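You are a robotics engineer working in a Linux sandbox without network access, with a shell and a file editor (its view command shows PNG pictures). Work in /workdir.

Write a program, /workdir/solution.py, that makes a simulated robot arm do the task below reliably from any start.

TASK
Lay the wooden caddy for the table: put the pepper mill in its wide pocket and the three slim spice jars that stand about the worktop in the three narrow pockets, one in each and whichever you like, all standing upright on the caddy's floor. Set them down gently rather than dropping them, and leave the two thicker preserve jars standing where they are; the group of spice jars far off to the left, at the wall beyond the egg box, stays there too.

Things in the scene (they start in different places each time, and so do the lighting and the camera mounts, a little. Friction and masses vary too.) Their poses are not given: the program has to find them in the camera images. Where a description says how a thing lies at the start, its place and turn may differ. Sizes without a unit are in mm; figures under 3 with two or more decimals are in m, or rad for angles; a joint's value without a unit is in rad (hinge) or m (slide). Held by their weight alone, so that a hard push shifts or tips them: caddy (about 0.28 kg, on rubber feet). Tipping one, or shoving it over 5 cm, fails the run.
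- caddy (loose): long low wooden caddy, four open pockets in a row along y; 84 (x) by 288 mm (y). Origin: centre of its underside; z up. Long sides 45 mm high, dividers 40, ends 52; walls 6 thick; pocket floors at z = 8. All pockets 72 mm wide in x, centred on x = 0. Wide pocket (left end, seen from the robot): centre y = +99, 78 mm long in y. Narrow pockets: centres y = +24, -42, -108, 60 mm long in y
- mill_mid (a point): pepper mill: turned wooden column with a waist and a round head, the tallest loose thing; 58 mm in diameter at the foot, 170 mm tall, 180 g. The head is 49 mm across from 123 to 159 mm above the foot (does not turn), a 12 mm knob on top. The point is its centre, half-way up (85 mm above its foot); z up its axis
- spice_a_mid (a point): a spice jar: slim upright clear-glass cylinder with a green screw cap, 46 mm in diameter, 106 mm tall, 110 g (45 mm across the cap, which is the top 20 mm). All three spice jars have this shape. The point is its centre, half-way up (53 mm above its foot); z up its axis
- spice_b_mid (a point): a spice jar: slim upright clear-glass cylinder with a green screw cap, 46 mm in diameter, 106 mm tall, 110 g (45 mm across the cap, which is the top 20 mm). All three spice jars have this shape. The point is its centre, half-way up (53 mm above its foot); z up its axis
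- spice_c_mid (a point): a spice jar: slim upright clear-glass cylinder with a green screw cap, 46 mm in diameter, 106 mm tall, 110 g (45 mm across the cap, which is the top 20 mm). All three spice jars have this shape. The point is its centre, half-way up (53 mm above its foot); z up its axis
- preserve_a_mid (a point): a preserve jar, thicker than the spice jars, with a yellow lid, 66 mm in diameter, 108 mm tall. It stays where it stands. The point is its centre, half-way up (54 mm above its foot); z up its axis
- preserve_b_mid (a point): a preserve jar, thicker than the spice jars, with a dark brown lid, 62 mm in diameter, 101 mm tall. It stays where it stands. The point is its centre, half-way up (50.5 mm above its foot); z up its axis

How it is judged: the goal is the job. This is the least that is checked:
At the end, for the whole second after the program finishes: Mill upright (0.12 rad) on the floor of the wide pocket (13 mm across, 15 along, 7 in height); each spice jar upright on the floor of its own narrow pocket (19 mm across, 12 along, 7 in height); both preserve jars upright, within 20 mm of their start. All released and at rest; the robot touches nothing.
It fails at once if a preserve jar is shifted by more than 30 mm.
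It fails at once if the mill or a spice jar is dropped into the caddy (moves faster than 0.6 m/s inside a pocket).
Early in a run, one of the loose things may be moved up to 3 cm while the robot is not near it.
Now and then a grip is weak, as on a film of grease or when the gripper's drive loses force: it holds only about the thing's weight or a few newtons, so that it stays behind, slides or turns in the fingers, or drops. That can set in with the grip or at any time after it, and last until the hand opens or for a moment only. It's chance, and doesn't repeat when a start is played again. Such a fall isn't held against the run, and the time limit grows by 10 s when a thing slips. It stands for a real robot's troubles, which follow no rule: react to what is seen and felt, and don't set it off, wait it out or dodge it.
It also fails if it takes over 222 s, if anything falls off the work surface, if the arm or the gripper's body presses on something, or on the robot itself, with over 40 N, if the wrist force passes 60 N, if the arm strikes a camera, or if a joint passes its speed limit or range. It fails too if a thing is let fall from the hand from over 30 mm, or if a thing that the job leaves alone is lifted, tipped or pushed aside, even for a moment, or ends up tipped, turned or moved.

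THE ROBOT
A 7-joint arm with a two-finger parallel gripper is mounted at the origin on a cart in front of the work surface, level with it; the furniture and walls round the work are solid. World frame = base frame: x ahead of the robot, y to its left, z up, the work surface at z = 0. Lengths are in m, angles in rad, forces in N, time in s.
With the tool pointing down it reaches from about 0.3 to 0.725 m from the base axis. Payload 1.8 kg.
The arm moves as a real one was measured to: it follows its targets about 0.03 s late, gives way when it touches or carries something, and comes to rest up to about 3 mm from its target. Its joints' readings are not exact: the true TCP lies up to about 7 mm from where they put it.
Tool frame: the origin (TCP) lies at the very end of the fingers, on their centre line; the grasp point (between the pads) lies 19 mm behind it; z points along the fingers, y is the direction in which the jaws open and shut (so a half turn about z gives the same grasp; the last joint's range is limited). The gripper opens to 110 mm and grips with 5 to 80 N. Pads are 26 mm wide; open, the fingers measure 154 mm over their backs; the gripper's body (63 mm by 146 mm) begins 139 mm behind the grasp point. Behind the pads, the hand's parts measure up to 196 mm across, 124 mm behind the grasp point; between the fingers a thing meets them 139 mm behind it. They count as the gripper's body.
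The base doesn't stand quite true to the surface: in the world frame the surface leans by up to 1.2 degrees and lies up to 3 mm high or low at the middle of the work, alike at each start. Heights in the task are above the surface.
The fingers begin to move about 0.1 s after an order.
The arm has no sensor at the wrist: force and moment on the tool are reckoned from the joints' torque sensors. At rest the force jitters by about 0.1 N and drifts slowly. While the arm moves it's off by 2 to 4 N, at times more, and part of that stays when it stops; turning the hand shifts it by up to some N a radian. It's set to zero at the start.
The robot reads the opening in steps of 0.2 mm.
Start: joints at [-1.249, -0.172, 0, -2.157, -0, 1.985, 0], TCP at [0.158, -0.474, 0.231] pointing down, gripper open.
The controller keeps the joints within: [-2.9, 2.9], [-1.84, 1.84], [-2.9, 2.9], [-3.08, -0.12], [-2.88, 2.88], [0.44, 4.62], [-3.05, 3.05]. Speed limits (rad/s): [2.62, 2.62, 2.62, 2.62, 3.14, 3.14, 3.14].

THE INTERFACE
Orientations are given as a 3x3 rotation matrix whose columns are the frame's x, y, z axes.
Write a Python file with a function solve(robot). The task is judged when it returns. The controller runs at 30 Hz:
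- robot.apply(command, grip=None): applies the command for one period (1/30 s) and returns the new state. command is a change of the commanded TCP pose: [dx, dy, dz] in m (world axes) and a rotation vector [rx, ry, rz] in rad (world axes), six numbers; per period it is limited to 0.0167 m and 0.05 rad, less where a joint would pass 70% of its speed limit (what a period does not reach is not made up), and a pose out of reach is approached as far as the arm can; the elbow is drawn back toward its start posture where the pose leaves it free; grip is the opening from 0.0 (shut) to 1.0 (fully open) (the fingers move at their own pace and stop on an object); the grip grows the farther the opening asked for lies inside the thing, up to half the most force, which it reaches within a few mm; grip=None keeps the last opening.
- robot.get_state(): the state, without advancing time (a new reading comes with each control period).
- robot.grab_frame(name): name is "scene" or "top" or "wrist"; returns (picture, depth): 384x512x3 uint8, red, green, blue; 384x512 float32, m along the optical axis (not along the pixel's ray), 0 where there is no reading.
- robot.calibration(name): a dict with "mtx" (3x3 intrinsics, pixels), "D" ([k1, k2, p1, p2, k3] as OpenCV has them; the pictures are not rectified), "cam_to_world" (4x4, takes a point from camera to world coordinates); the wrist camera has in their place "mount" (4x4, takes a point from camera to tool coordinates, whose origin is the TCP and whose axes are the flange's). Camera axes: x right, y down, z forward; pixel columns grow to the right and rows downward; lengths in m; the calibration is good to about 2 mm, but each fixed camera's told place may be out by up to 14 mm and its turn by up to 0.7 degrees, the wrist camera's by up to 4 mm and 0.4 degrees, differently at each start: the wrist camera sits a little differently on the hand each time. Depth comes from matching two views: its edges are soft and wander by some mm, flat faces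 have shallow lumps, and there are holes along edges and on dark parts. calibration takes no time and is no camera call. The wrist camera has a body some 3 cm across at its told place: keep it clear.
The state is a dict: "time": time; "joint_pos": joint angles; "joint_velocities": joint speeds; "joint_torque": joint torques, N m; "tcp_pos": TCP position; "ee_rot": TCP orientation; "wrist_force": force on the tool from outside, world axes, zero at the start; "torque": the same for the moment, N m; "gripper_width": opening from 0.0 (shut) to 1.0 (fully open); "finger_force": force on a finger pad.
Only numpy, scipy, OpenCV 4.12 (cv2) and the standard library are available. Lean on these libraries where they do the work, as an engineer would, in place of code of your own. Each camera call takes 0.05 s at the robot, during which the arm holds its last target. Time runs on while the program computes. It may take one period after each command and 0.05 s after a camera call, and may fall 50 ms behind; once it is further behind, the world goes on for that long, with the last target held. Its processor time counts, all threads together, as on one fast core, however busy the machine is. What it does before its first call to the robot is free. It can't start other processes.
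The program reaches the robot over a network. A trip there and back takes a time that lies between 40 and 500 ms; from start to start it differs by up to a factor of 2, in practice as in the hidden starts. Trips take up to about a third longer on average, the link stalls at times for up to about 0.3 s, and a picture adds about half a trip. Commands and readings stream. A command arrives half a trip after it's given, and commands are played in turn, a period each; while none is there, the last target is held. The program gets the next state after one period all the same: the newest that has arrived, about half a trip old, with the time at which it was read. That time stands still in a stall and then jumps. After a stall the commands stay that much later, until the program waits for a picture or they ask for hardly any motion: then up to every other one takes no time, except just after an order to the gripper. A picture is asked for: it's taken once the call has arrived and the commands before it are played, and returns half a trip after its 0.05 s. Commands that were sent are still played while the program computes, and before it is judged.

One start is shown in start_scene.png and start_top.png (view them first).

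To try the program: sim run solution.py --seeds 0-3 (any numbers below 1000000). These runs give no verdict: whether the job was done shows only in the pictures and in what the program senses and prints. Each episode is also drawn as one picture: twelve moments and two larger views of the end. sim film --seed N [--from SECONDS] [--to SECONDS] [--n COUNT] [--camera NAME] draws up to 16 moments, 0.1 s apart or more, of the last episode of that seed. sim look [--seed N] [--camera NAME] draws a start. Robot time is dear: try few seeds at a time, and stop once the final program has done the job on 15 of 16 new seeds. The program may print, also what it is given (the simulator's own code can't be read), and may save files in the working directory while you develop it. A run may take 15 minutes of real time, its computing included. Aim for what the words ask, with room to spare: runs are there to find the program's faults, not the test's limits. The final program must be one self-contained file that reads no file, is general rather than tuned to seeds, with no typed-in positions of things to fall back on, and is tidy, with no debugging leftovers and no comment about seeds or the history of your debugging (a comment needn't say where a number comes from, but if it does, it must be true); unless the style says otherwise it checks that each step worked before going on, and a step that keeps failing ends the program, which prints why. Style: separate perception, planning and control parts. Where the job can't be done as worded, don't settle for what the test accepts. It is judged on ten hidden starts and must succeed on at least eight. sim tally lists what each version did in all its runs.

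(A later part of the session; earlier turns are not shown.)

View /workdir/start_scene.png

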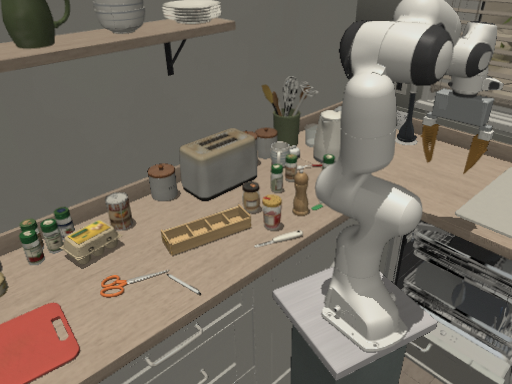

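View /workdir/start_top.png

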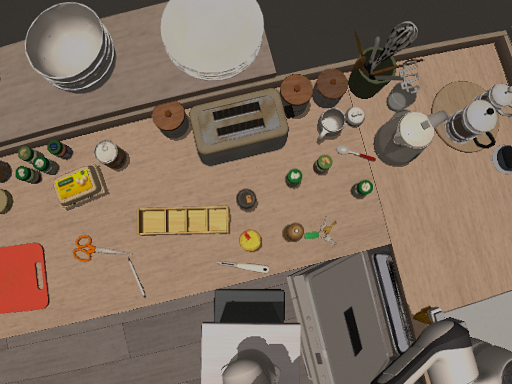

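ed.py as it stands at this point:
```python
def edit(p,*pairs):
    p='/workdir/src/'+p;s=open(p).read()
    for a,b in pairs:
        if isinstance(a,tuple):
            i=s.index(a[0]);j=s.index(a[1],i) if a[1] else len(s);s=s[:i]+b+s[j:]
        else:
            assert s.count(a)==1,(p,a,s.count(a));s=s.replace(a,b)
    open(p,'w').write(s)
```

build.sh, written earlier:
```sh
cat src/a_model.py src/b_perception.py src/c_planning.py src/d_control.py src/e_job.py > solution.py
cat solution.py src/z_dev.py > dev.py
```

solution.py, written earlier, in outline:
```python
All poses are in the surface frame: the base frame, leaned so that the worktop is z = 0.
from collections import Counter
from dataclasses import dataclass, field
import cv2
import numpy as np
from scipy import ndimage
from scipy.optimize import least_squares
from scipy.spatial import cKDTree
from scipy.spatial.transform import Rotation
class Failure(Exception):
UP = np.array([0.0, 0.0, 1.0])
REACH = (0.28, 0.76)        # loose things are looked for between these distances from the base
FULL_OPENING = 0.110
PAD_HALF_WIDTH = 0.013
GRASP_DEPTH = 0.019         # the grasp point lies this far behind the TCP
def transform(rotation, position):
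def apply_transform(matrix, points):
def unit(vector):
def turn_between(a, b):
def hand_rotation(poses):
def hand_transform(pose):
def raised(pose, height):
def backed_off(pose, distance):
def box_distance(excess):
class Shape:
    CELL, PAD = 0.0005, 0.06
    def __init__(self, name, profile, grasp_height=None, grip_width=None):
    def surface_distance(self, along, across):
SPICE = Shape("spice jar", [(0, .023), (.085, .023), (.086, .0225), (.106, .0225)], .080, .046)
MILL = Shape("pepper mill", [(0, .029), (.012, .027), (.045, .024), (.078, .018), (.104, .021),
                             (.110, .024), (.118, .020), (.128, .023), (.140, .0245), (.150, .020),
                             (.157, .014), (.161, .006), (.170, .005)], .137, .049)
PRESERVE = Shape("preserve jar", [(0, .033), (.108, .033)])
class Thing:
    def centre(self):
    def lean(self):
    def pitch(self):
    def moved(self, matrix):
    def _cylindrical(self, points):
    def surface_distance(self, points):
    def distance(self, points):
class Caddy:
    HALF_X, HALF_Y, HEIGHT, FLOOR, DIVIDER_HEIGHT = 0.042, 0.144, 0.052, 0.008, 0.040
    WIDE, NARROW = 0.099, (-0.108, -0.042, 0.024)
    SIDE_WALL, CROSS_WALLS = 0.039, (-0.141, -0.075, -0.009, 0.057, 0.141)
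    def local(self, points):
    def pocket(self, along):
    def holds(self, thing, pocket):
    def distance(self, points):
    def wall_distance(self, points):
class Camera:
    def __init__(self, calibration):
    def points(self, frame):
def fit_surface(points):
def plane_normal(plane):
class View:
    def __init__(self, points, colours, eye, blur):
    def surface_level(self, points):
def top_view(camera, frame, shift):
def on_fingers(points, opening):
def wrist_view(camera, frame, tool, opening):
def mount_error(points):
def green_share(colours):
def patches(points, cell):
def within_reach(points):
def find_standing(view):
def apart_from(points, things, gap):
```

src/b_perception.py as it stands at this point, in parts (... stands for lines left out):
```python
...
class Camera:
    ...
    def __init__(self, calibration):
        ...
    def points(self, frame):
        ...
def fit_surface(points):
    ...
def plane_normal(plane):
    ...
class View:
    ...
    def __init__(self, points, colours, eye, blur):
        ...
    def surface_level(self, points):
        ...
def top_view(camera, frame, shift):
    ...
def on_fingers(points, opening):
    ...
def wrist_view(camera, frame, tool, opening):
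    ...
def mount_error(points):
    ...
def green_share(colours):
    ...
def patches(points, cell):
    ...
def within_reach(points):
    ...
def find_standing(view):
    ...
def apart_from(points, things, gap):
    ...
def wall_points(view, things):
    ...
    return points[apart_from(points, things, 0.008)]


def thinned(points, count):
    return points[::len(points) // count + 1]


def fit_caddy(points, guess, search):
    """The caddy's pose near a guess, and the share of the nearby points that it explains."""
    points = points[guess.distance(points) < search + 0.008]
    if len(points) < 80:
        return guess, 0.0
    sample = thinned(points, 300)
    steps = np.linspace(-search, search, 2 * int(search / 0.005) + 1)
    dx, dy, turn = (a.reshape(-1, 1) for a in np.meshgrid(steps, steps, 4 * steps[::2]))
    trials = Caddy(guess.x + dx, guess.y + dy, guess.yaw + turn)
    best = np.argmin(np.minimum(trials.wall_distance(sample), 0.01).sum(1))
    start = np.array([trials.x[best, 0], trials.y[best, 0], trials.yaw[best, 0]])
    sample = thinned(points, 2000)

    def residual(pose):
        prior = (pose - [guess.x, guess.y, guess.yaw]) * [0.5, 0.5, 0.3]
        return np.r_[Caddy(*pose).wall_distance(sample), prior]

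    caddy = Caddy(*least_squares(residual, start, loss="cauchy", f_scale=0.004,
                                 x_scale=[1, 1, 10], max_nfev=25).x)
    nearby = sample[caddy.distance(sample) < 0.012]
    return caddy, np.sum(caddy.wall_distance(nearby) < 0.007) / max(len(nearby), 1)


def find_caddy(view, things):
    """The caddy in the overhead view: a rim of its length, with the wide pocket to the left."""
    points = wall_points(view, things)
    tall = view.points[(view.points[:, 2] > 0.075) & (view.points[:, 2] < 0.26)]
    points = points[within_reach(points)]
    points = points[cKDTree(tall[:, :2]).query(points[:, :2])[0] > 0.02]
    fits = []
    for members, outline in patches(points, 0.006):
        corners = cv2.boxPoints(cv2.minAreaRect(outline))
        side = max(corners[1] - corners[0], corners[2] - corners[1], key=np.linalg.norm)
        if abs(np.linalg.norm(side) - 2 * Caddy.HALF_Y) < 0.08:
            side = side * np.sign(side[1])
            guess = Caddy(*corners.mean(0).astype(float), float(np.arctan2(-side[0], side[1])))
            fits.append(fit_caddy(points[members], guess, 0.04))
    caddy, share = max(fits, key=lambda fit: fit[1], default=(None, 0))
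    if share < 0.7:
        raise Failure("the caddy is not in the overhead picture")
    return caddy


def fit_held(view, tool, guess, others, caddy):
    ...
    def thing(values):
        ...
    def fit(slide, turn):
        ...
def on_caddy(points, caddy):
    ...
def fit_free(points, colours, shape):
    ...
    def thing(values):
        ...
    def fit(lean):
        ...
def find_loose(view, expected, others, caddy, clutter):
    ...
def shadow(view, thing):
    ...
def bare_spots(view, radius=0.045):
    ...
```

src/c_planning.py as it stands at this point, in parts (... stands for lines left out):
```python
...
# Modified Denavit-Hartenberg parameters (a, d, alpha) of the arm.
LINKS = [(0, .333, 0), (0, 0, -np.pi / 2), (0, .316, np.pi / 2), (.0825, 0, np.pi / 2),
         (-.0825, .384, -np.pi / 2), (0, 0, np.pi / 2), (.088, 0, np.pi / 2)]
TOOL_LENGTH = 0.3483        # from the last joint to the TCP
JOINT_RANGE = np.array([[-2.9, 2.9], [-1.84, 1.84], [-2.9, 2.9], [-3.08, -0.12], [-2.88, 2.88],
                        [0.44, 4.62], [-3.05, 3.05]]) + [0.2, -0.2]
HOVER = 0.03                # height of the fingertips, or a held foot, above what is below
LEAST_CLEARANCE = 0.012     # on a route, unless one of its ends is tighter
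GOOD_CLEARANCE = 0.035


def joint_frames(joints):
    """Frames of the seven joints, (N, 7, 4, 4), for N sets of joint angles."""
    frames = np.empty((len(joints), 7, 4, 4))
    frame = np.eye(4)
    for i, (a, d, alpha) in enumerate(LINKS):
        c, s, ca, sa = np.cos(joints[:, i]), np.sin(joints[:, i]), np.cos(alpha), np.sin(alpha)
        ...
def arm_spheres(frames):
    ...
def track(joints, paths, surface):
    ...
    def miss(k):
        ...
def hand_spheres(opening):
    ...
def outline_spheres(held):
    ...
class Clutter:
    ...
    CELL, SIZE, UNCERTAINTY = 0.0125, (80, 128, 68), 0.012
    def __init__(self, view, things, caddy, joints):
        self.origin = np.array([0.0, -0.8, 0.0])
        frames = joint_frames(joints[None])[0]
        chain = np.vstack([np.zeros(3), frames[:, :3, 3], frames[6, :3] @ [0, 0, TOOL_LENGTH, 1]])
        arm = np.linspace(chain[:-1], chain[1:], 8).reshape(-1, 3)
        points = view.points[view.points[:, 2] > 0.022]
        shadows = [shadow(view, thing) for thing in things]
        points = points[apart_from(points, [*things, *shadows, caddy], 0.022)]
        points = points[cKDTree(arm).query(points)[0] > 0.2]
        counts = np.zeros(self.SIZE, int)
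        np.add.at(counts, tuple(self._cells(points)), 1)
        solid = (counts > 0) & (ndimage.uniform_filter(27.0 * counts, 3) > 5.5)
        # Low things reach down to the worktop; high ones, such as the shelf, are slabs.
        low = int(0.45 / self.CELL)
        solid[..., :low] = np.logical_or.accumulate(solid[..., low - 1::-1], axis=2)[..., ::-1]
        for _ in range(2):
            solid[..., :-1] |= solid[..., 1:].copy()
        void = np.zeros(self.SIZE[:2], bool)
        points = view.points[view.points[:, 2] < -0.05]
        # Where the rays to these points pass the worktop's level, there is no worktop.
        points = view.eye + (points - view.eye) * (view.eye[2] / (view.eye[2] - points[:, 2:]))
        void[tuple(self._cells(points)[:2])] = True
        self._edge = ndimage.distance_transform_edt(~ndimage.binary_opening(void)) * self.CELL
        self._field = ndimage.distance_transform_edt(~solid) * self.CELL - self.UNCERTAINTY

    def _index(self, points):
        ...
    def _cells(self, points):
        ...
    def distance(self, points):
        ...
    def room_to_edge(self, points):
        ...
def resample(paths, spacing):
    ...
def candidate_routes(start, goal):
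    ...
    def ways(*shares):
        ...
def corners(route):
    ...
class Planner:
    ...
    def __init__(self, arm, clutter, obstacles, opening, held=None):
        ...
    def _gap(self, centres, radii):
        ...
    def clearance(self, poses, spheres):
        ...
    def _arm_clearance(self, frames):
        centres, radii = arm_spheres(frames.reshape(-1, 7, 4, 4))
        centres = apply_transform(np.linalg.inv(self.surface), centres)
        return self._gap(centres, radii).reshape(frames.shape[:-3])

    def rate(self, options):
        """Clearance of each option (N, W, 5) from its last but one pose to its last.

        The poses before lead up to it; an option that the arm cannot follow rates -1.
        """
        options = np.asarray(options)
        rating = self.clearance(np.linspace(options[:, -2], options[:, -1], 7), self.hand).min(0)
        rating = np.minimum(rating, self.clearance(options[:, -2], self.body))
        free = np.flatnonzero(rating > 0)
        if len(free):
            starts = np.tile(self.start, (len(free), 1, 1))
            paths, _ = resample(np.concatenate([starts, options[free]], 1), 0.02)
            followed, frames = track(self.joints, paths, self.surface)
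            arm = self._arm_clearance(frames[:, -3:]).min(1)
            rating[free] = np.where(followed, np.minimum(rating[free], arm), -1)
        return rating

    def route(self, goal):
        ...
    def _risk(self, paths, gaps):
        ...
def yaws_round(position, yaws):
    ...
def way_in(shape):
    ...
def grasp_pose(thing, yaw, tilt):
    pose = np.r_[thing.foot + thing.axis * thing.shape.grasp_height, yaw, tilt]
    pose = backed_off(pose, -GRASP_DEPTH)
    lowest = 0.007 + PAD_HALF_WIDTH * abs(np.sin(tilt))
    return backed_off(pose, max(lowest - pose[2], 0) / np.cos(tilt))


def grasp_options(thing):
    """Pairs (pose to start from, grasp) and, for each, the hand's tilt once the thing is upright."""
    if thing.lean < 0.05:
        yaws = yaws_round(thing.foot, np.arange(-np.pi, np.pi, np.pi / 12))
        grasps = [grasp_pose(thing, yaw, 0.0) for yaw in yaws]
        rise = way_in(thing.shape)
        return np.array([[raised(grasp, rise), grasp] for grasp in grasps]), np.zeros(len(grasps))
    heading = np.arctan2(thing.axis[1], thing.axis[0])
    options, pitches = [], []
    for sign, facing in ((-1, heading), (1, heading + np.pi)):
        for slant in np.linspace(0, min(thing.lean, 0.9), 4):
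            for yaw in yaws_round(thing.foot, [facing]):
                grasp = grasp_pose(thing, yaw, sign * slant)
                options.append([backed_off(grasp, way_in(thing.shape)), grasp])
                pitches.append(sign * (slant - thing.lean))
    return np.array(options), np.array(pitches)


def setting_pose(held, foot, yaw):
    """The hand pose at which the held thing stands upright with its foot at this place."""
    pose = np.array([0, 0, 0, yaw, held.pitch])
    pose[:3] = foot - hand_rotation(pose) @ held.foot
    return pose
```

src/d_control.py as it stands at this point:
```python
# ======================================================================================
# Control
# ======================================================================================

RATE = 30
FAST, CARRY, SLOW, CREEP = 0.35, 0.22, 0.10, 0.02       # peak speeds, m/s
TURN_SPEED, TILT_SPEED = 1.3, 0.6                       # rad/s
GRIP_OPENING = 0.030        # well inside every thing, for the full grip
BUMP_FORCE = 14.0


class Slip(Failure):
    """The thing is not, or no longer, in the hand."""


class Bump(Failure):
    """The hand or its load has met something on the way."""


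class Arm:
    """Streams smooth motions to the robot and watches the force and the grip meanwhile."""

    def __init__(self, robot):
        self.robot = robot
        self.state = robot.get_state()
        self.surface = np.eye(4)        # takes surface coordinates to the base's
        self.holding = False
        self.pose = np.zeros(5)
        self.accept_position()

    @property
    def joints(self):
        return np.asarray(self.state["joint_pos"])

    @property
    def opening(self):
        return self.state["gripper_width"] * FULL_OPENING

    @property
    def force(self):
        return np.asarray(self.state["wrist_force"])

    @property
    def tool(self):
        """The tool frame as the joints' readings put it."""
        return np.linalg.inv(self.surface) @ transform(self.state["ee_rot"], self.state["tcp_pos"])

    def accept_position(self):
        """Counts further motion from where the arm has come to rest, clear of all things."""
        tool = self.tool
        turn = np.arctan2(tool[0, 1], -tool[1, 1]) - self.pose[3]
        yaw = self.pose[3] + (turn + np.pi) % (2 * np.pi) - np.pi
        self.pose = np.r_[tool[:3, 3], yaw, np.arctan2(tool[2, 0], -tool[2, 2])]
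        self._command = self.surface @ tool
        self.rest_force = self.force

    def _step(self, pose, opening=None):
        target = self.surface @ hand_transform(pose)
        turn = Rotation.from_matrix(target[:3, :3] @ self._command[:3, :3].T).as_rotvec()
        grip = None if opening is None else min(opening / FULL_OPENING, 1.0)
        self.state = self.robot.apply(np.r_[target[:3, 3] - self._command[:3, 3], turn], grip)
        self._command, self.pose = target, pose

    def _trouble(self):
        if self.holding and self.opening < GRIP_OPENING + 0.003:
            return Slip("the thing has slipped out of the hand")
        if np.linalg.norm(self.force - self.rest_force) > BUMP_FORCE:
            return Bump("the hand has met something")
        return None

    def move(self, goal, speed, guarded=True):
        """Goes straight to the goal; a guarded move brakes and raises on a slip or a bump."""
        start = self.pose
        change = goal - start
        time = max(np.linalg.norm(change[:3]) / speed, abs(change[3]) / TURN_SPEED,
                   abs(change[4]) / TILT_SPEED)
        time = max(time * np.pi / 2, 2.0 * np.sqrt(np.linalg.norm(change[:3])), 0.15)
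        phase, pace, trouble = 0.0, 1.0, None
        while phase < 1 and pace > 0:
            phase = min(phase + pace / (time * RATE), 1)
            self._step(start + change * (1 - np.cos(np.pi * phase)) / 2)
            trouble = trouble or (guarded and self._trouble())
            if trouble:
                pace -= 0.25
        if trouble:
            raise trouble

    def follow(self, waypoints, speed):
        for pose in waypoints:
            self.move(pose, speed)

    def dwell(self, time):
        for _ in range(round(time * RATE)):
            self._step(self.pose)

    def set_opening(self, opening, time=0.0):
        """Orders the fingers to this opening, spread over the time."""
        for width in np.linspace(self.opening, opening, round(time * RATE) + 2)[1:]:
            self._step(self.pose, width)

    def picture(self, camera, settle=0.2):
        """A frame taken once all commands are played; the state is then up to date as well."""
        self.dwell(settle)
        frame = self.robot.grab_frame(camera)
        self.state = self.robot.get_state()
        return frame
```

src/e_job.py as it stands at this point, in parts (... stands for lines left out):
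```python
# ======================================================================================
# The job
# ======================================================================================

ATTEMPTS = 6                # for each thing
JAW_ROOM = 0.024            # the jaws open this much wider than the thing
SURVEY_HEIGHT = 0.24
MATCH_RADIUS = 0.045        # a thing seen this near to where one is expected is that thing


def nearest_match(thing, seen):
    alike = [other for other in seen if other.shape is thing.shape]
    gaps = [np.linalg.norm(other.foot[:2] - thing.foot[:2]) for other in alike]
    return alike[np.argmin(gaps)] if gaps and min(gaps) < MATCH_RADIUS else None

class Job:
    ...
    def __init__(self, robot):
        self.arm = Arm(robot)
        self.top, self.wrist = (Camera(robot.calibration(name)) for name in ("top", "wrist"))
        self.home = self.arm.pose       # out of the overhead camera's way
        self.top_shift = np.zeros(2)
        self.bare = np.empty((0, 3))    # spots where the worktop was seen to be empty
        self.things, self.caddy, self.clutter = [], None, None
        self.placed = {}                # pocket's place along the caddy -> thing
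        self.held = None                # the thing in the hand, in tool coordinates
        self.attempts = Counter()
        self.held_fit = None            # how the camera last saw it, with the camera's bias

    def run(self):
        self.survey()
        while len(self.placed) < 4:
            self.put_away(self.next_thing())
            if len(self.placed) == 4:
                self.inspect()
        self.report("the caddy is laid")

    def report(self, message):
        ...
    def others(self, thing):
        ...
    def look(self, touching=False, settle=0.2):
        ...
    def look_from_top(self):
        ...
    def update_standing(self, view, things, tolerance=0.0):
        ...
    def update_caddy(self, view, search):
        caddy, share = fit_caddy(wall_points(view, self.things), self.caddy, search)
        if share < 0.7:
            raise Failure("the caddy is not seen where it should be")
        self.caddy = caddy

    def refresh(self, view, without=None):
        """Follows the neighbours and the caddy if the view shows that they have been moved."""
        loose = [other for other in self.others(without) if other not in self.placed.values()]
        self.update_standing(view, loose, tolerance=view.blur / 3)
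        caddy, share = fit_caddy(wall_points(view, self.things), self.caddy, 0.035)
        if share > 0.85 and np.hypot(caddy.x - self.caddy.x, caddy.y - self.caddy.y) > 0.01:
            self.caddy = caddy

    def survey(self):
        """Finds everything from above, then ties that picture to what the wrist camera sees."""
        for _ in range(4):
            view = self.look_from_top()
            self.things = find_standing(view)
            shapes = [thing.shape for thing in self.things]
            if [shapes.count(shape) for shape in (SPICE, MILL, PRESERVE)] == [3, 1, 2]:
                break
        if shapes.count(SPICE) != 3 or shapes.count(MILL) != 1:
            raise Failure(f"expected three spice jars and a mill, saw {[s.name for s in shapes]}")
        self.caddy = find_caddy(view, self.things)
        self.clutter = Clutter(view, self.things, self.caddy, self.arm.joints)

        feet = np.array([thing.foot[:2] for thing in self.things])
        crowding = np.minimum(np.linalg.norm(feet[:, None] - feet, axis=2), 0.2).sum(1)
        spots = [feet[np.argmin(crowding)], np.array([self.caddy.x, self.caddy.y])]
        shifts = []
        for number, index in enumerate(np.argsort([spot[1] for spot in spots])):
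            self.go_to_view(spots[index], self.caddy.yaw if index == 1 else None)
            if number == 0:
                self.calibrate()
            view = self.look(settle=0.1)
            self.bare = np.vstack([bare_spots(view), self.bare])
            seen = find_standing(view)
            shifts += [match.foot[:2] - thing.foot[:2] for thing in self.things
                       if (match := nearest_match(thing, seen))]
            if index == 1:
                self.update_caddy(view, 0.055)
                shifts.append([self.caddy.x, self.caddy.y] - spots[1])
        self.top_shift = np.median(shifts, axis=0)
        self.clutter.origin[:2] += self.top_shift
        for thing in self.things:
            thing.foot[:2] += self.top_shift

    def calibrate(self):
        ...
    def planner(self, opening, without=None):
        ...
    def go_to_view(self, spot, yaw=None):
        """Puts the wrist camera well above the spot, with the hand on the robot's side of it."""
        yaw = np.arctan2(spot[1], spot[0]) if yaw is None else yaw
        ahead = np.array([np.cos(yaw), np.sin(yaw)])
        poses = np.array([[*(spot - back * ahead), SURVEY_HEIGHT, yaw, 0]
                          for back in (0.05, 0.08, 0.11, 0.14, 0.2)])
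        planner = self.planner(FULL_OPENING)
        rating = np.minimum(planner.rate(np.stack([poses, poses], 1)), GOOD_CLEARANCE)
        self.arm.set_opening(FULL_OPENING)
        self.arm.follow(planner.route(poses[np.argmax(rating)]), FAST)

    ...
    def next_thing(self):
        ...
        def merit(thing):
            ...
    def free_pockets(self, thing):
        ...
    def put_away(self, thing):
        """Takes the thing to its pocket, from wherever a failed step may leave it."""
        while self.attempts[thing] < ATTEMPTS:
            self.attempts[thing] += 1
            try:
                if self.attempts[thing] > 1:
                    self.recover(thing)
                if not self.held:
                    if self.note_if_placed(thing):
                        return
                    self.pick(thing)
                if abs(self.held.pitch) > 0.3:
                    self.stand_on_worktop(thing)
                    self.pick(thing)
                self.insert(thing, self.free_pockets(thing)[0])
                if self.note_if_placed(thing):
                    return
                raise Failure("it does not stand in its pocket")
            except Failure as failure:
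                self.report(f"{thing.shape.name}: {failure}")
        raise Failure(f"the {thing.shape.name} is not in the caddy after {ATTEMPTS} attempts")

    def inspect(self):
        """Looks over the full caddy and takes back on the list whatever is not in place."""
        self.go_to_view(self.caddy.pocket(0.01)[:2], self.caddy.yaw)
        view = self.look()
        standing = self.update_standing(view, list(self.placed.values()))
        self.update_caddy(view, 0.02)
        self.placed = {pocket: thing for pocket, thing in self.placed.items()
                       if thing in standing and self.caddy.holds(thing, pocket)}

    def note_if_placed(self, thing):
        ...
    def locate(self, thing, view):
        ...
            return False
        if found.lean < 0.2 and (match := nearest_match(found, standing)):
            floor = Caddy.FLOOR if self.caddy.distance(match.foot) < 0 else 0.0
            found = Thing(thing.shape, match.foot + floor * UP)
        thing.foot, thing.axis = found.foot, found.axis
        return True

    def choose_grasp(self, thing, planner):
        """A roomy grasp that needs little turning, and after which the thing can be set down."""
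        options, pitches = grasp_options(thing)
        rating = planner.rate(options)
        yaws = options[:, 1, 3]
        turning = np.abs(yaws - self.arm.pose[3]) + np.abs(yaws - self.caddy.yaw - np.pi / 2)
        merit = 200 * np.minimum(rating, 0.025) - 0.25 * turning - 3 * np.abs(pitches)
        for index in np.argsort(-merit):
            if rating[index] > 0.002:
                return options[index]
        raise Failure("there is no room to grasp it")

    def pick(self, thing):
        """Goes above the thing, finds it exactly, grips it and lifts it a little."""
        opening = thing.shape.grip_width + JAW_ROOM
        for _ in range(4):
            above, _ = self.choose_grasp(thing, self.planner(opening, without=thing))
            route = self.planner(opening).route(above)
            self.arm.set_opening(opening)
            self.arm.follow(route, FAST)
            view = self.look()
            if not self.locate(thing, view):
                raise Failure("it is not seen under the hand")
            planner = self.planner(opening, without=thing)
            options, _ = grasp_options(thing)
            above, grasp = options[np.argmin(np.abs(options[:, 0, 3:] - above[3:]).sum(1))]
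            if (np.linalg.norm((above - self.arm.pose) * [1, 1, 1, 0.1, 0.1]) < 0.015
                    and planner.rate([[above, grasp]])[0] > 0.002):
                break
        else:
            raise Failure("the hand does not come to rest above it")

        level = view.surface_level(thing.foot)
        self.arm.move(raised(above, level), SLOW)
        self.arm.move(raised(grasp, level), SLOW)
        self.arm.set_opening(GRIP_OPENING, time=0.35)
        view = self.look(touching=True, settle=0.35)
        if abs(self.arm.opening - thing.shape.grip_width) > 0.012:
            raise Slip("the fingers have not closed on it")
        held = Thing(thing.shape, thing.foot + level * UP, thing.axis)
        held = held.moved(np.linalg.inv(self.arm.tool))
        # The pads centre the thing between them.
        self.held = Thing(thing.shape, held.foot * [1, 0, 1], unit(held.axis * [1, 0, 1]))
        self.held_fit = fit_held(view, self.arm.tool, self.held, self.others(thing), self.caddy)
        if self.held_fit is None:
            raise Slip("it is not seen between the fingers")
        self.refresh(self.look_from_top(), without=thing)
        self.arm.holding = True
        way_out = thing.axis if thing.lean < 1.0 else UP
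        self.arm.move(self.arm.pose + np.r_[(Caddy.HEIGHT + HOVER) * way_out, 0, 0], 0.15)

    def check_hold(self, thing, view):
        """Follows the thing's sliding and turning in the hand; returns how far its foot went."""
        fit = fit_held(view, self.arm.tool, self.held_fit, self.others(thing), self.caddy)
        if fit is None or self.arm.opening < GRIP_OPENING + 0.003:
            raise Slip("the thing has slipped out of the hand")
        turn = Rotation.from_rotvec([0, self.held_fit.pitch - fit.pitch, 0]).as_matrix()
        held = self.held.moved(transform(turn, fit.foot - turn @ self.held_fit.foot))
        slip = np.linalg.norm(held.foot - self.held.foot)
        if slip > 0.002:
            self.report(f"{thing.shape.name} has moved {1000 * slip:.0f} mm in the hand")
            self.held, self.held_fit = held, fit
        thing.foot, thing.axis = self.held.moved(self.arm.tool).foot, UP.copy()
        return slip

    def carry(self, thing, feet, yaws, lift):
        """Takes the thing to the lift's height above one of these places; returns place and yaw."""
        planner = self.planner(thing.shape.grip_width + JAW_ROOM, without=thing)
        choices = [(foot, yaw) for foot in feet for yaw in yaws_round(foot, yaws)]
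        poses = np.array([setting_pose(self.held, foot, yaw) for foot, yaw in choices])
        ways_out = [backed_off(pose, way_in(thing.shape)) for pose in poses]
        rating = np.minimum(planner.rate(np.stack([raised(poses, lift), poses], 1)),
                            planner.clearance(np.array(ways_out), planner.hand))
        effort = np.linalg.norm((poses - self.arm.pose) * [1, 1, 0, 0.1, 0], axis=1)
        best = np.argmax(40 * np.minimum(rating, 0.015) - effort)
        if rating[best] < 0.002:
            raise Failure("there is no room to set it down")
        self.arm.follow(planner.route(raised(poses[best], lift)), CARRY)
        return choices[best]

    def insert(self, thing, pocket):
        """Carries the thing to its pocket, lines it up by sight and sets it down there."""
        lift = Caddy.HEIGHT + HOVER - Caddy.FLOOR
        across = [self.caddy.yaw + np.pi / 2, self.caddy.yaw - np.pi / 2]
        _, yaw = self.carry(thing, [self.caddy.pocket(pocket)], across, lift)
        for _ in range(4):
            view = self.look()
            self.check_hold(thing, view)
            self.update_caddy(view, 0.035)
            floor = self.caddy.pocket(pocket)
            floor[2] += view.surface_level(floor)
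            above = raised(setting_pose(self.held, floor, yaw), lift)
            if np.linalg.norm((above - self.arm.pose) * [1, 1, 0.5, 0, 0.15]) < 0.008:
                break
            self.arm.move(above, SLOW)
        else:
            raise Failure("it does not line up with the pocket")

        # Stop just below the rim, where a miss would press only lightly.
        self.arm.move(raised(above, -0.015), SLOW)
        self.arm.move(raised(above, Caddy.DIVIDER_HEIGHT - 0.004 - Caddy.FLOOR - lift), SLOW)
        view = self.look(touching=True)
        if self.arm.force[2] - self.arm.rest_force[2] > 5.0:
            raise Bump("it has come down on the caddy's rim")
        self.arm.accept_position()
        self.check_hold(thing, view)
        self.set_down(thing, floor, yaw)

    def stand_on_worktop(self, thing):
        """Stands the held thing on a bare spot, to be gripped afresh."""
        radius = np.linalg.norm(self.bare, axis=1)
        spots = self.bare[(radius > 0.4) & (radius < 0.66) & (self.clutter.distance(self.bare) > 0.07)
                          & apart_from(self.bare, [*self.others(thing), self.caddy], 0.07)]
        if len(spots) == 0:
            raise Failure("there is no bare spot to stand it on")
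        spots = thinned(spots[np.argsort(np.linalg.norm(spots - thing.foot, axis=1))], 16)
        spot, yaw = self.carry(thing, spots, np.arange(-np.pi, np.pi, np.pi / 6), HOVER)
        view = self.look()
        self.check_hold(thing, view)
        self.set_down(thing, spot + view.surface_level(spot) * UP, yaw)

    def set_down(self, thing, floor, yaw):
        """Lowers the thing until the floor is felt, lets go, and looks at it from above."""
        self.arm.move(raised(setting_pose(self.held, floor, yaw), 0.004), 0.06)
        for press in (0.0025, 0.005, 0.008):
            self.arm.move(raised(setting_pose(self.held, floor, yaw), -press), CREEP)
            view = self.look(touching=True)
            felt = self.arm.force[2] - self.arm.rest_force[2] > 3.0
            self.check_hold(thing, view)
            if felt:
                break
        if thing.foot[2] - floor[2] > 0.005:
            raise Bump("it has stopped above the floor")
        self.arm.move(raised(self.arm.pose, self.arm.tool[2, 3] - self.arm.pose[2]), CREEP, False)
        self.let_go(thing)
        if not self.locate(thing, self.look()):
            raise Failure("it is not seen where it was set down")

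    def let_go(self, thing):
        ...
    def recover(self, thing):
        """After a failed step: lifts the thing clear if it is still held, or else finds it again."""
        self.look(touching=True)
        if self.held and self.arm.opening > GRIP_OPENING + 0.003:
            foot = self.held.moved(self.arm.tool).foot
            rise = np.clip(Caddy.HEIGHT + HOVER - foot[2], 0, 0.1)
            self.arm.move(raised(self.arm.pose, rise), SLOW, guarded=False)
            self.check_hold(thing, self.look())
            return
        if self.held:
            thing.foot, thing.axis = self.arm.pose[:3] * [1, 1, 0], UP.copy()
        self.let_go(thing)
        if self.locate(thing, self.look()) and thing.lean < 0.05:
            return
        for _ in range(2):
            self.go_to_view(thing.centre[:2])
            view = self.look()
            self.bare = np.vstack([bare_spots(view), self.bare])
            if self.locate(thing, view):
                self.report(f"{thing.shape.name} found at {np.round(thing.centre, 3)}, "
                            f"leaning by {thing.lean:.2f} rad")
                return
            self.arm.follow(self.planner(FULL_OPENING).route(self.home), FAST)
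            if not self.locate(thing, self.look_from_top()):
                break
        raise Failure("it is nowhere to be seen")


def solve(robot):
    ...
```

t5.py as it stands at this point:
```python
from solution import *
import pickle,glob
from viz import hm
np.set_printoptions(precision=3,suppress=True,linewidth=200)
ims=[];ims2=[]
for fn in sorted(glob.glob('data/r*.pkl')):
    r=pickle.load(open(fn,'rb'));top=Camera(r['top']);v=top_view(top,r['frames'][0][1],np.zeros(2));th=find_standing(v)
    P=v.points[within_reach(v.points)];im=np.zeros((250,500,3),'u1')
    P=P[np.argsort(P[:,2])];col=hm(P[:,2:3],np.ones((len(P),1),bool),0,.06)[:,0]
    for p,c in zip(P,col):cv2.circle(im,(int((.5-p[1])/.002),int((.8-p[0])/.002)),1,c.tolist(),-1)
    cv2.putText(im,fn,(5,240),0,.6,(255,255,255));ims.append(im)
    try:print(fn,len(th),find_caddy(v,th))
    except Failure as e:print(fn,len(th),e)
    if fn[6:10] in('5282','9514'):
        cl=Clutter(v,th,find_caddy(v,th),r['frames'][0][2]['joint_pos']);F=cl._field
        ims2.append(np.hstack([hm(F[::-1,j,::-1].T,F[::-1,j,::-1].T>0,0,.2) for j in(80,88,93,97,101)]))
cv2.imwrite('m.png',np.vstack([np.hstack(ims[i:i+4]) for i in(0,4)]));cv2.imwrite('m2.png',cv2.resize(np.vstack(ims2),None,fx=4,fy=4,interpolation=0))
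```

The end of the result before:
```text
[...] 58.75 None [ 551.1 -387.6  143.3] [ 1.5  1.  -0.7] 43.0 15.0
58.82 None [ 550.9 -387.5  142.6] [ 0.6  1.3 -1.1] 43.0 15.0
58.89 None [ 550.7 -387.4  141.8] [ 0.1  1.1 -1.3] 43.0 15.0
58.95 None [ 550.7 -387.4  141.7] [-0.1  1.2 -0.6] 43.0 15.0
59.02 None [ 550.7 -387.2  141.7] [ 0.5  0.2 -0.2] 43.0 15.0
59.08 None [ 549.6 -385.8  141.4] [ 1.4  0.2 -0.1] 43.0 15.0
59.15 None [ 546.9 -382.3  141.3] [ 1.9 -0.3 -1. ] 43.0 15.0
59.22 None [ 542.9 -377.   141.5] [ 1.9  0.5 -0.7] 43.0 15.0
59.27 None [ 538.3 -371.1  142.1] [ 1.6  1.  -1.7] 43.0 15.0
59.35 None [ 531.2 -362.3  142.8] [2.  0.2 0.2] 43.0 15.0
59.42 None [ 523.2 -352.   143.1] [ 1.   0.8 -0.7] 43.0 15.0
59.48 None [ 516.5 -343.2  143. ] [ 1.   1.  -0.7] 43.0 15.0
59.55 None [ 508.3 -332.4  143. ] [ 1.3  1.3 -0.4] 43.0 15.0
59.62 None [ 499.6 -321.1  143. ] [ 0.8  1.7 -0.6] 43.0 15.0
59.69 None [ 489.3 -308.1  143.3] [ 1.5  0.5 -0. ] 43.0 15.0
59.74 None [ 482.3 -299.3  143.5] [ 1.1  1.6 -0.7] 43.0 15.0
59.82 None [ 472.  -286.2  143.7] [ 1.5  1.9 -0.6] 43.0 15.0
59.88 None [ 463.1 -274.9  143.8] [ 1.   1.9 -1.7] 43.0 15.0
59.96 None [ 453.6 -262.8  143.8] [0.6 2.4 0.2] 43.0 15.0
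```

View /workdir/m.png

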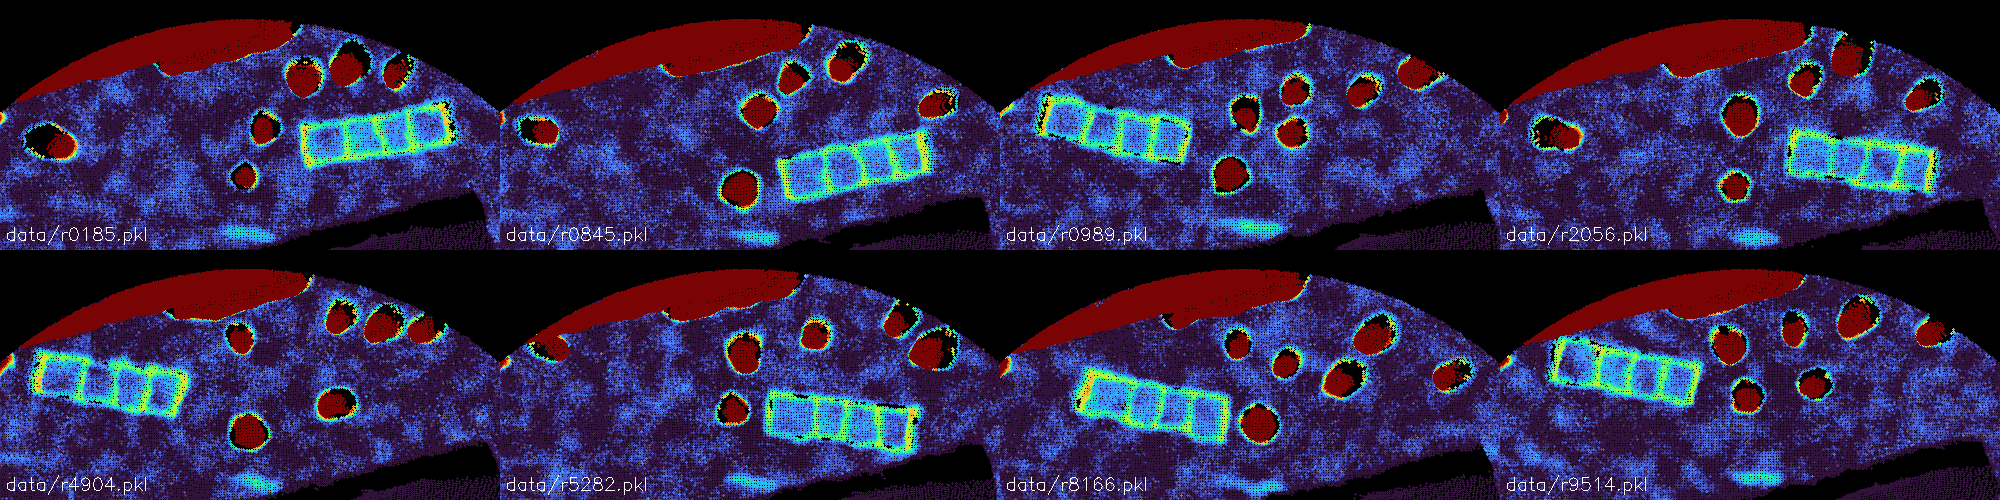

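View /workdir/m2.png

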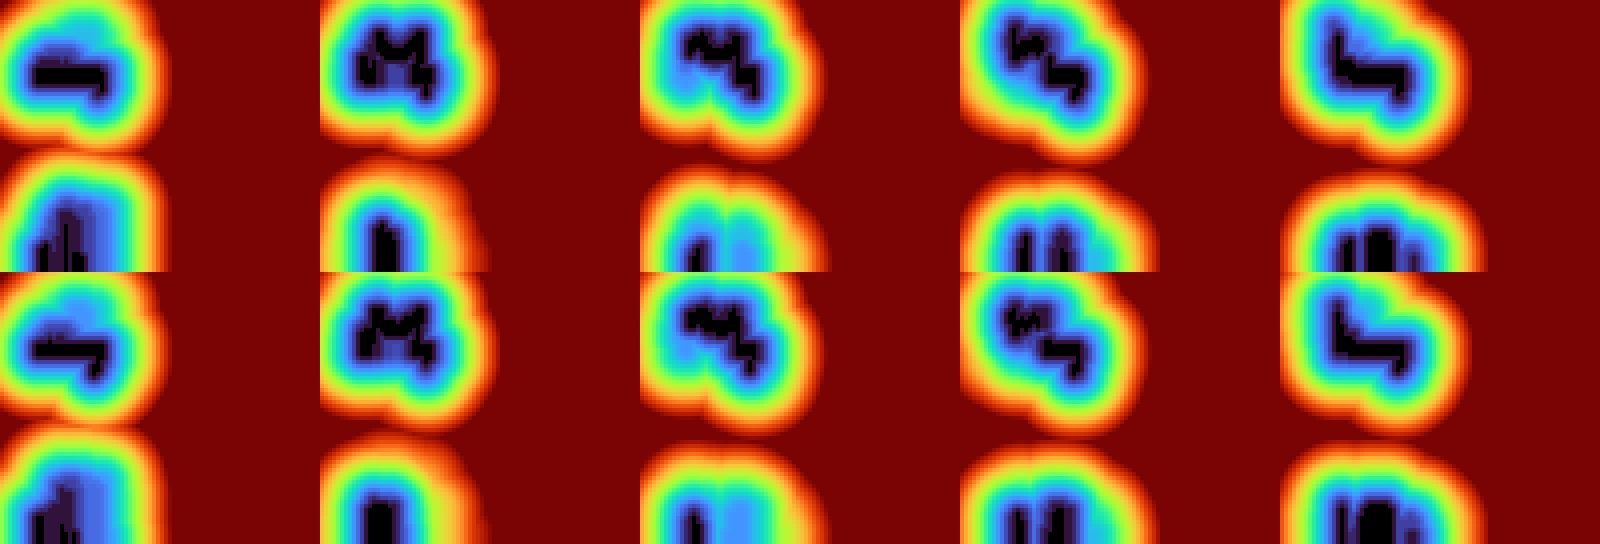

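```bash
cd /workdir; python3 - <<'E'
from ed import edit
edit('b_perception.py',
("def fit_caddy(points, guess, search):","def fit_caddy(points, guess, search, blur):"),
("caddy.wall_distance(nearby) < 0.007)","caddy.wall_distance(nearby) < 0.005 + blur / 4)"),
("fit_caddy(points[members], guess, 0.04)","fit_caddy(points[members], guess, 0.04, view.blur)"),
)
edit('c_planning.py',
("""        for _ in range(2):
            solid[..., :-1] |= solid[..., 1:].copy()
""","""        from_above = np.logical_or.accumulate(solid[..., :low - 1:-1], axis=2)
        solid[..., low:] = (from_above & (np.cumsum(from_above, axis=2) <= 3))[..., ::-1]
"""),
("high ones, such as the shelf, are slabs.","high ones, such as the shelf, are thin slabs."),
("GOOD_CLEARANCE = 0.035\n","GOOD_CLEARANCE = 0.035\nLEANS = (0.0, -0.25)        # tilts of the hand on an upright thing; leaning clears the shelf\n"),
(("def grasp_options","    heading = "),'''def lifted(grasp, thing):
    """Where the hand goes once it has gripped: up, or along a thing that leans in a pocket."""
    way_out = thing.axis if thing.lean < 1.0 else UP
    return grasp + np.r_[(Caddy.HEIGHT + HOVER) * way_out, 0, 0]


def grasp_options(thing):
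    """Pairs (hover, grasp) and, for each, the hand's tilt once the thing is held upright."""
    if thing.lean < 0.05:
        yaws = yaws_round(thing.foot, np.arange(-np.pi, np.pi, np.pi / 12))
        grasps = np.array([grasp_pose(thing, yaw, tilt) for yaw in yaws for tilt in LEANS])
        hovers = [backed_off(grasp, way_in(thing.shape)) for grasp in grasps]
        return np.stack([hovers, grasps], 1), grasps[:, 4]
'''),
("""    pose[:3] = foot - hand_rotation(pose) @ held.foot
    return pose
""",'''    pose[:3] = foot - hand_rotation(pose) @ held.foot
    return pose


def choose_setting(planner, held, feet, yaws, lift):
    """The best place and yaw to set a held thing down at from this height, and its clearance."""
    choices = [(foot, yaw) for foot in feet for yaw in yaws_round(foot, yaws)]
    poses = np.array([setting_pose(held, foot, yaw) for foot, yaw in choices])
    ways_out = np.array([backed_off(pose, way_in(held.shape)) for pose in poses])
    rating = np.minimum(planner.rate(np.stack([raised(poses, lift), poses], 1)),
                        planner.clearance(ways_out, planner.hand))
    effort = np.linalg.norm((poses - planner.start) * [1, 1, 0, 0.1, 0], axis=1)
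    best = np.argmax(60 * np.minimum(rating, 0.015) - effort)
    return *choices[best], rating[best]


def pocket_yaws(caddy, held):
    """The jaws open across the caddy; with the hand leaning, along it is a choice too."""
    quarters = (1, 3) if abs(held.pitch) < 0.15 else (0, 1, 2, 3)
    return [caddy.yaw + quarter * np.pi / 2 for quarter in quarters]


def choose_grasp(planner, thing, caddy, pocket):
    """Hover and grasp with room all round, here and at the pocket, and with little turning."""
    options, pitches = grasp_options(thing)
    ways_out = np.array([lifted(grasp, thing) for grasp in options[:, 1]])
    rating = np.minimum(planner.rate(options), planner.clearance(ways_out, planner.hand))
    turning = np.abs(options[:, 1, 3] - planner.start[3])
    for pitch in LEANS if thing.lean < 0.05 else ():
        alike = np.flatnonzero(pitches == pitch)
        held = thing.moved(np.linalg.inv(hand_transform(options[alike[0], 1])))
        _, yaw, room = choose_setting(planner, held, [caddy.pocket(pocket)],
                                      pocket_yaws(caddy, held), POCKET_LIFT)
        rating[alike] = np.minimum(rating[alike], 2 * room)
        turning[alike] += np.abs(options[alike, 1, 3] - yaw)
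    merit = 200 * np.minimum(rating, 0.022) - 0.25 * turning - 4 * np.abs(pitches)
    best = np.argmax(np.where(rating > TIGHTEST, merit, -np.inf))
    if rating[best] <= TIGHTEST:
        raise Failure("there is no room to grasp it")
    return options[best]
'''),
("LEAST_CLEARANCE = 0.012 ","POCKET_LIFT = Caddy.HEIGHT + HOVER - Caddy.FLOOR\nTIGHTEST = 0.002            # clearance below which a grasp or a setting is out of the question\nLEAST_CLEARANCE = 0.012 "),
)
edit('d_control.py',
("BUMP_FORCE = 14.0\n","FIRM_GRIP = 30.0            # N on a pad; the full grip gives 40\nBUMP_FORCE = 14.0\n"),
('"""The thing is not, or no longer, in the hand."""','"""The thing is not, or no longer, held firmly."""'),
("        self.holding = False\n","        self.holding = False            # whether to watch for the thing leaving the hand\n        self.watch_grip = False         # whether to stop as well if the grip weakens\n"),
("""    @property
    def force(self):""","""    @property
    def is_empty(self):
        return self.opening < GRIP_OPENING + 0.003

    @property
    def grips_firmly(self):
        return self.state["finger_force"] > FIRM_GRIP

    @property
    def force(self):"""),
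("""        if self.holding and self.opening < GRIP_OPENING + 0.003:
            return Slip("the thing has slipped out of the hand")
""","""        if self.holding and self.is_empty:
            return Slip("it has slipped out of the hand")
        if self.holding and self.watch_grip and not self.grips_firmly:
            return Slip("the grip has weakened")
"""))
edit('e_job.py',
("self.caddy, search)","self.caddy, search, view.blur)"),
("self.caddy, 0.035)\n        if share > 0.85 and np.hypot(caddy.x - self.caddy.x, caddy.y - self.caddy.y) > 0.01:","self.caddy, 0.035, view.blur)\n        shift = np.hypot(caddy.x - self.caddy.x, caddy.y - self.caddy.y)\n        if share > 0.85 and shift > 0.008 + view.blur / 4:"),
("""SURVEY_HEIGHT, yaw, 0]
                          for back in (0.05, 0.08, 0.11, 0.14, 0.2)])""","""SURVEY_HEIGHT, yaw, SURVEY_TILT]
                          for back in (0.03, 0.06, 0.09, 0.12, 0.16, 0.2)])"""),
("SURVEY_HEIGHT = 0.24\n","SURVEY_HEIGHT = 0.24\nSURVEY_TILT = 0.2           # makes the wrist camera look about straight down\n"),
("            if len(self.placed) == 4:\n","            if len(self.placed) == 4 and not self.inspected:\n"),
("        self.attempts = Counter()\n",""),
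("        self.held = None     ","        self.inspected = False          # whether the caddy was looked over since the last pick\n        self.attempts = Counter()\n        self.held = None     "),
("        self.placed = {pocket: thing for","        self.inspected = True\n        self.placed = {pocket: thing for"),
("""                if abs(self.held.pitch) > 0.3:
""","""                if abs(self.held.pitch) > STEEPEST_HOLD or not self.arm.grips_firmly:
"""),
("JAW_ROOM =","STEEPEST_HOLD = 0.32        # a thing held more askew than this is stood up and gripped afresh\nJAW_ROOM ="),
(("    def choose_grasp","    def pick"),""),
("            above, _ = self.choose_grasp(thing, self.planner(opening, without=thing))\n","            above, _ = choose_grasp(self.planner(opening, without=thing), thing, self.caddy,\n                                    self.free_pockets(thing)[0])\n"),
("[0] > 0.002):","[0] > TIGHTEST):"),
("        level = view.surface_level(thing.foot)\n","        self.inspected = False\n        level = view.surface_level(thing.foot)\n"),
("""            raise Slip("the fingers have not closed on it")
""","""            raise Slip("the fingers have not closed on it")
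        if not self.arm.grips_firmly:
            raise Slip(f"the grip is weak ({self.arm.state['finger_force']:.0f} N)")
"""),
("""        self.held = Thing(thing.shape, held.foot * [1, 0, 1], unit(held.axis * [1, 0, 1]))
        self.held_fit = fit_held(view, self.arm.tool, self.held, self.others(thing), self.caddy)
""","""        held = Thing(thing.shape, held.foot * [1, 0, 1], unit(held.axis * [1, 0, 1]))
        self.held_fit = fit_held(view, self.arm.tool, held, self.others(thing), self.caddy)
"""),
(("        self.arm.holding = True\n","    def check_hold"),"""        self.held = held
        self.arm.holding = self.arm.watch_grip = True
        self.arm.move(lifted(self.arm.pose, thing), 0.15)

"""),
("""if fit is None or self.arm.opening < GRIP_OPENING + 0.003:
            raise Slip("the thing has slipped out of the hand")""","""if fit is None or self.arm.is_empty:
            raise Slip("it is not seen between the fingers")"""),
(("        choices = [(foot, yaw)","    def insert"),'''        foot, yaw, room = choose_setting(planner, self.held, feet, yaws, lift)
        if room <= TIGHTEST:
            raise Failure("there is no room to set it down")
        self.arm.follow(planner.route(raised(setting_pose(self.held, foot, yaw), lift)), CARRY)
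        return foot, yaw

'''),
(("        lift = Caddy.HEIGHT + HOVER - Caddy.FLOOR\n","        for _ in range(4):\n            view"),"""        self.arm.watch_grip = True
        _, yaw = self.carry(thing, [self.caddy.pocket(pocket)], pocket_yaws(self.caddy, self.held),
                            POCKET_LIFT)
        # From here on the pocket is the nearest place to put it, however the grip may be.
        self.arm.watch_grip = False
"""),
("setting_pose(self.held, floor, yaw), lift)","setting_pose(self.held, floor, yaw), POCKET_LIFT)"),
("        self.arm.move(raised(above, Caddy.DIVIDER_HEIGHT - 0.004 - Caddy.FLOOR - lift), SLOW)","        self.arm.move(raised(above, Caddy.DIVIDER_HEIGHT - 0.004 - Caddy.HEIGHT - HOVER), SLOW)"),
("        radius = np.linalg.norm(self.bare, axis=1)\n","        self.arm.watch_grip = False\n        radius = np.linalg.norm(self.bare, axis=1)\n"),
("if self.held and self.arm.opening > GRIP_OPENING + 0.003:","if self.held and not self.arm.is_empty:"),
("        self.look(touching=True)\n        if self.held and","        self.look(touching=True, settle=0.1)\n        if self.held and"),
("            self.check_hold(thing, self.look())\n            return\n","            view = self.look()\n            self.check_hold(thing, view)\n            self.bare = np.vstack([bare_spots(view), self.bare])\n            return\n"),
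)
E
sh build.sh; export OMP_NUM_THREADS=1; python3 t5.py
cat > t6.py <<'E'
"""Planning only: imagined job on every recorded overhead picture."""
from solution import *
import pickle,glob,time,sys
np.set_printoptions(precision=2,suppress=True,linewidth=220)
class A: pass
def go(arm,route):
    paths,_=resample(np.array([[arm.pose,*route]]),.01);q=arm.joints
    ok,fr=track(q,paths,arm.surface);assert ok[0],'cannot follow'
    F=fr[0,-1];prev=np.eye(4);q=[]
    for (a,d,al),f in zip(LINKS,F):
        L=np.linalg.inv(prev)@f;q.append(np.arctan2(-L[0,1],L[0,0]));prev=f
    q=np.array(q);q[5]%=2*np.pi;arm.joints=q;arm.pose=np.array(route[-1])
def setup(fn):
    r=pickle.load(open(fn,'rb'));v=top_view(Camera(r['top']),r['frames'][0][1],np.zeros(2));th=find_standing(v);cad=find_caddy(v,th)
    s=r['frames'][0][2];cl=Clutter(v,th,cad,s['joint_pos']);arm=A();arm.joints=s['joint_pos'];arm.surface=np.eye(4);arm.pose=np.array([.158,-.473,.23,-1.249,0])
    return th,cad,cl,arm
if __name__=='__main__':
  for fn in sys.argv[1:] or sorted(glob.glob('data/r*.pkl')):
    th,cad,cl,arm=setup(fn);print(fn);nar=list(Caddy.NARROW)
    go(arm,[np.array([.42,0,.26,0,0.])])
    for x in sorted([t for t in th if t.shape is not PRESERVE],key=lambda t:(t.shape is MILL,np.hypot(t.foot[0]-cad.x,t.foot[1]-cad.y))):
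        pk=Caddy.WIDE if x.shape is MILL else nar.pop(0);ot=[y for y in th if y is not x]+[cad];op=x.shape.grip_width+JAW_ROOM;t=time.process_time()
        try:
            pl=Planner(arm,cl,ot,op);ab,g=choose_grasp(pl,x,cad,pk);r1=pl.rate([[ab,g]])[0]
            go(arm,Planner(arm,cl,ot+[x],op).route(ab));go(arm,[g,lifted(g,x)]);held=x.moved(np.linalg.inv(hand_transform(g)))
            pl=Planner(arm,cl,ot,op,held);f,yaw,room=choose_setting(pl,held,[cad.pocket(pk)],pocket_yaws(cad,held),POCKET_LIFT)
            p=setting_pose(held,f,yaw);rt=pl.route(raised(p,POCKET_LIFT));c=pl.clearance(resample(np.array([[arm.pose,*rt]]),.005)[0],pl.body).min();go(arm,rt);go(arm,[p,backed_off(p,way_in(x.shape))]);x.foot=f
            print('  ',x.shape.name[:5],g,'room %.0f %.0f route %.0f'%(r1*1e3,room*1e3,c*1e3),'yaw %.2f'%yaw,'legs',len(rt),'extra z %.2f'%(max(w[2] for w in rt)-rt[-1][2]),'cpu %.2f'%(time.process_time()-t))
        except Failure as e:print('   FAIL',x.shape.name,x.foot,e)
E
python3 t6.py
```

```text
data/r0185.pkl 6 Caddy(x=np.float64(0.5306347956028636), y=np.float64(-0.2502431257175366), yaw=np.float64(0.14965990696040712))
data/r0845.pkl 6 Caddy(x=np.float64(0.46927178602016173), y=np.float64(-0.20985253665848405), yaw=np.float64(0.1955237527991279))
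data/r0989.pkl 6 Caddy(x=np.float64(0.539288318210968), y=np.float64(0.26845522979525277), yaw=np.float64(-0.19121507222609044))
data/r2056.pkl 6 the caddy is not in the overhead picture
data/r4904.pkl 6 the caddy is not in the overhead picture
data/r5282.pkl 6 Caddy(x=np.float64(0.45731142292034593), y=np.float64(-0.18195313567369512), yaw=np.float64(-0.14254787251435616))
data/r8166.pkl 6 Caddy(x=np.float64(0.48798169465051744), y=np.float64(0.18922741787535957), yaw=np.float64(-0.17996045767325622))
data/r9514.pkl 6 Caddy(x=np.float64(0.5557425720475614), y=np.float64(0.24827018642248422), yaw=np.float64(-0.19058424520794054))
data/r0185.pkl
   spice [ 0.65 -0.29  0.06 -1.05  0.  ] room 23 16 route 30 yaw -1.42 legs 1 extra z 0.00 cpu 0.32
   spice [ 0.54 -0.03  0.06 -1.31  0.  ] room 26 16 route 20 yaw -1.42 legs 1 extra z 0.00 cpu 0.30
   spice [ 0.45  0.01  0.06 -1.31  0.  ] room 60 16 route 20 yaw -1.42 legs 1 extra z 0.00 cpu 0.28
   peppe [ 0.51  0.37  0.12 -1.31  0.  ] room 41 23 route 23 yaw -1.42 legs 1 extra z 0.00 cpu 0.44
data/r0845.pkl
   spice [ 0.59 -0.36  0.06 -1.31  0.  ] room 24 16 route 30 yaw -1.38 legs 1 extra z 0.00 cpu 0.24
   spice [ 0.64 -0.08  0.06 -0.26  0.  ] room 5 16 route 19 yaw -1.38 legs 1 extra z 0.00 cpu 0.37
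   spice [ 0.54  0.41  0.06 -1.31  0.  ] room 27 16 route 16 yaw -1.38 legs 2 extra z 0.00 cpu 0.69
   peppe [ 0.66 -0.18  0.12 -1.31  0.  ] room 37 23 route 23 yaw -1.38 legs 2 extra z 0.00 cpu 0.30
data/r0989.pkl
   spice [ 0.53 -0.08  0.06  0.52  0.  ] room 22 16 route 27 yaw 1.38 legs 3 extra z 0.00 cpu 0.40
   spice [ 0.61 -0.09  0.06  2.62  0.  ] room 29 16 route 20 yaw 1.38 legs 3 extra z 0.06 cpu 0.68
   spice [ 0.61 -0.22  0.06  1.31  0.  ] room 49 16 route 20 yaw 1.38 legs 4 extra z 0.06 cpu 0.77
   peppe [0.56 0.01 0.12 1.31 0.  ] room 33 12 route 12 yaw 1.38 legs 3 extra z 0.06 cpu 0.56
Traceback (most recent call last):
  File "/workdir/t6.py", line 19, in <module>
    th,cad,cl,arm=setup(fn);print(fn);nar=list(Caddy.NARROW)
                  ~~~~~^^^^
  File "/workdir/t6.py", line 14, in setup
    r=pickle.load(open(fn,'rb'));v=top_view(Camera(r['top']),r['frames'][0][1],np.zeros(2));th=find_standing(v);cad=find_caddy(v,th)
                                                                                                                    ~~~~~~~~~~^^^^^^
  File "/workdir/solution.py", line 400, in find_caddy
    raise Failure("the caddy is not in the overhead picture")
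solution.Failure: the caddy is not in the overhead picture
```

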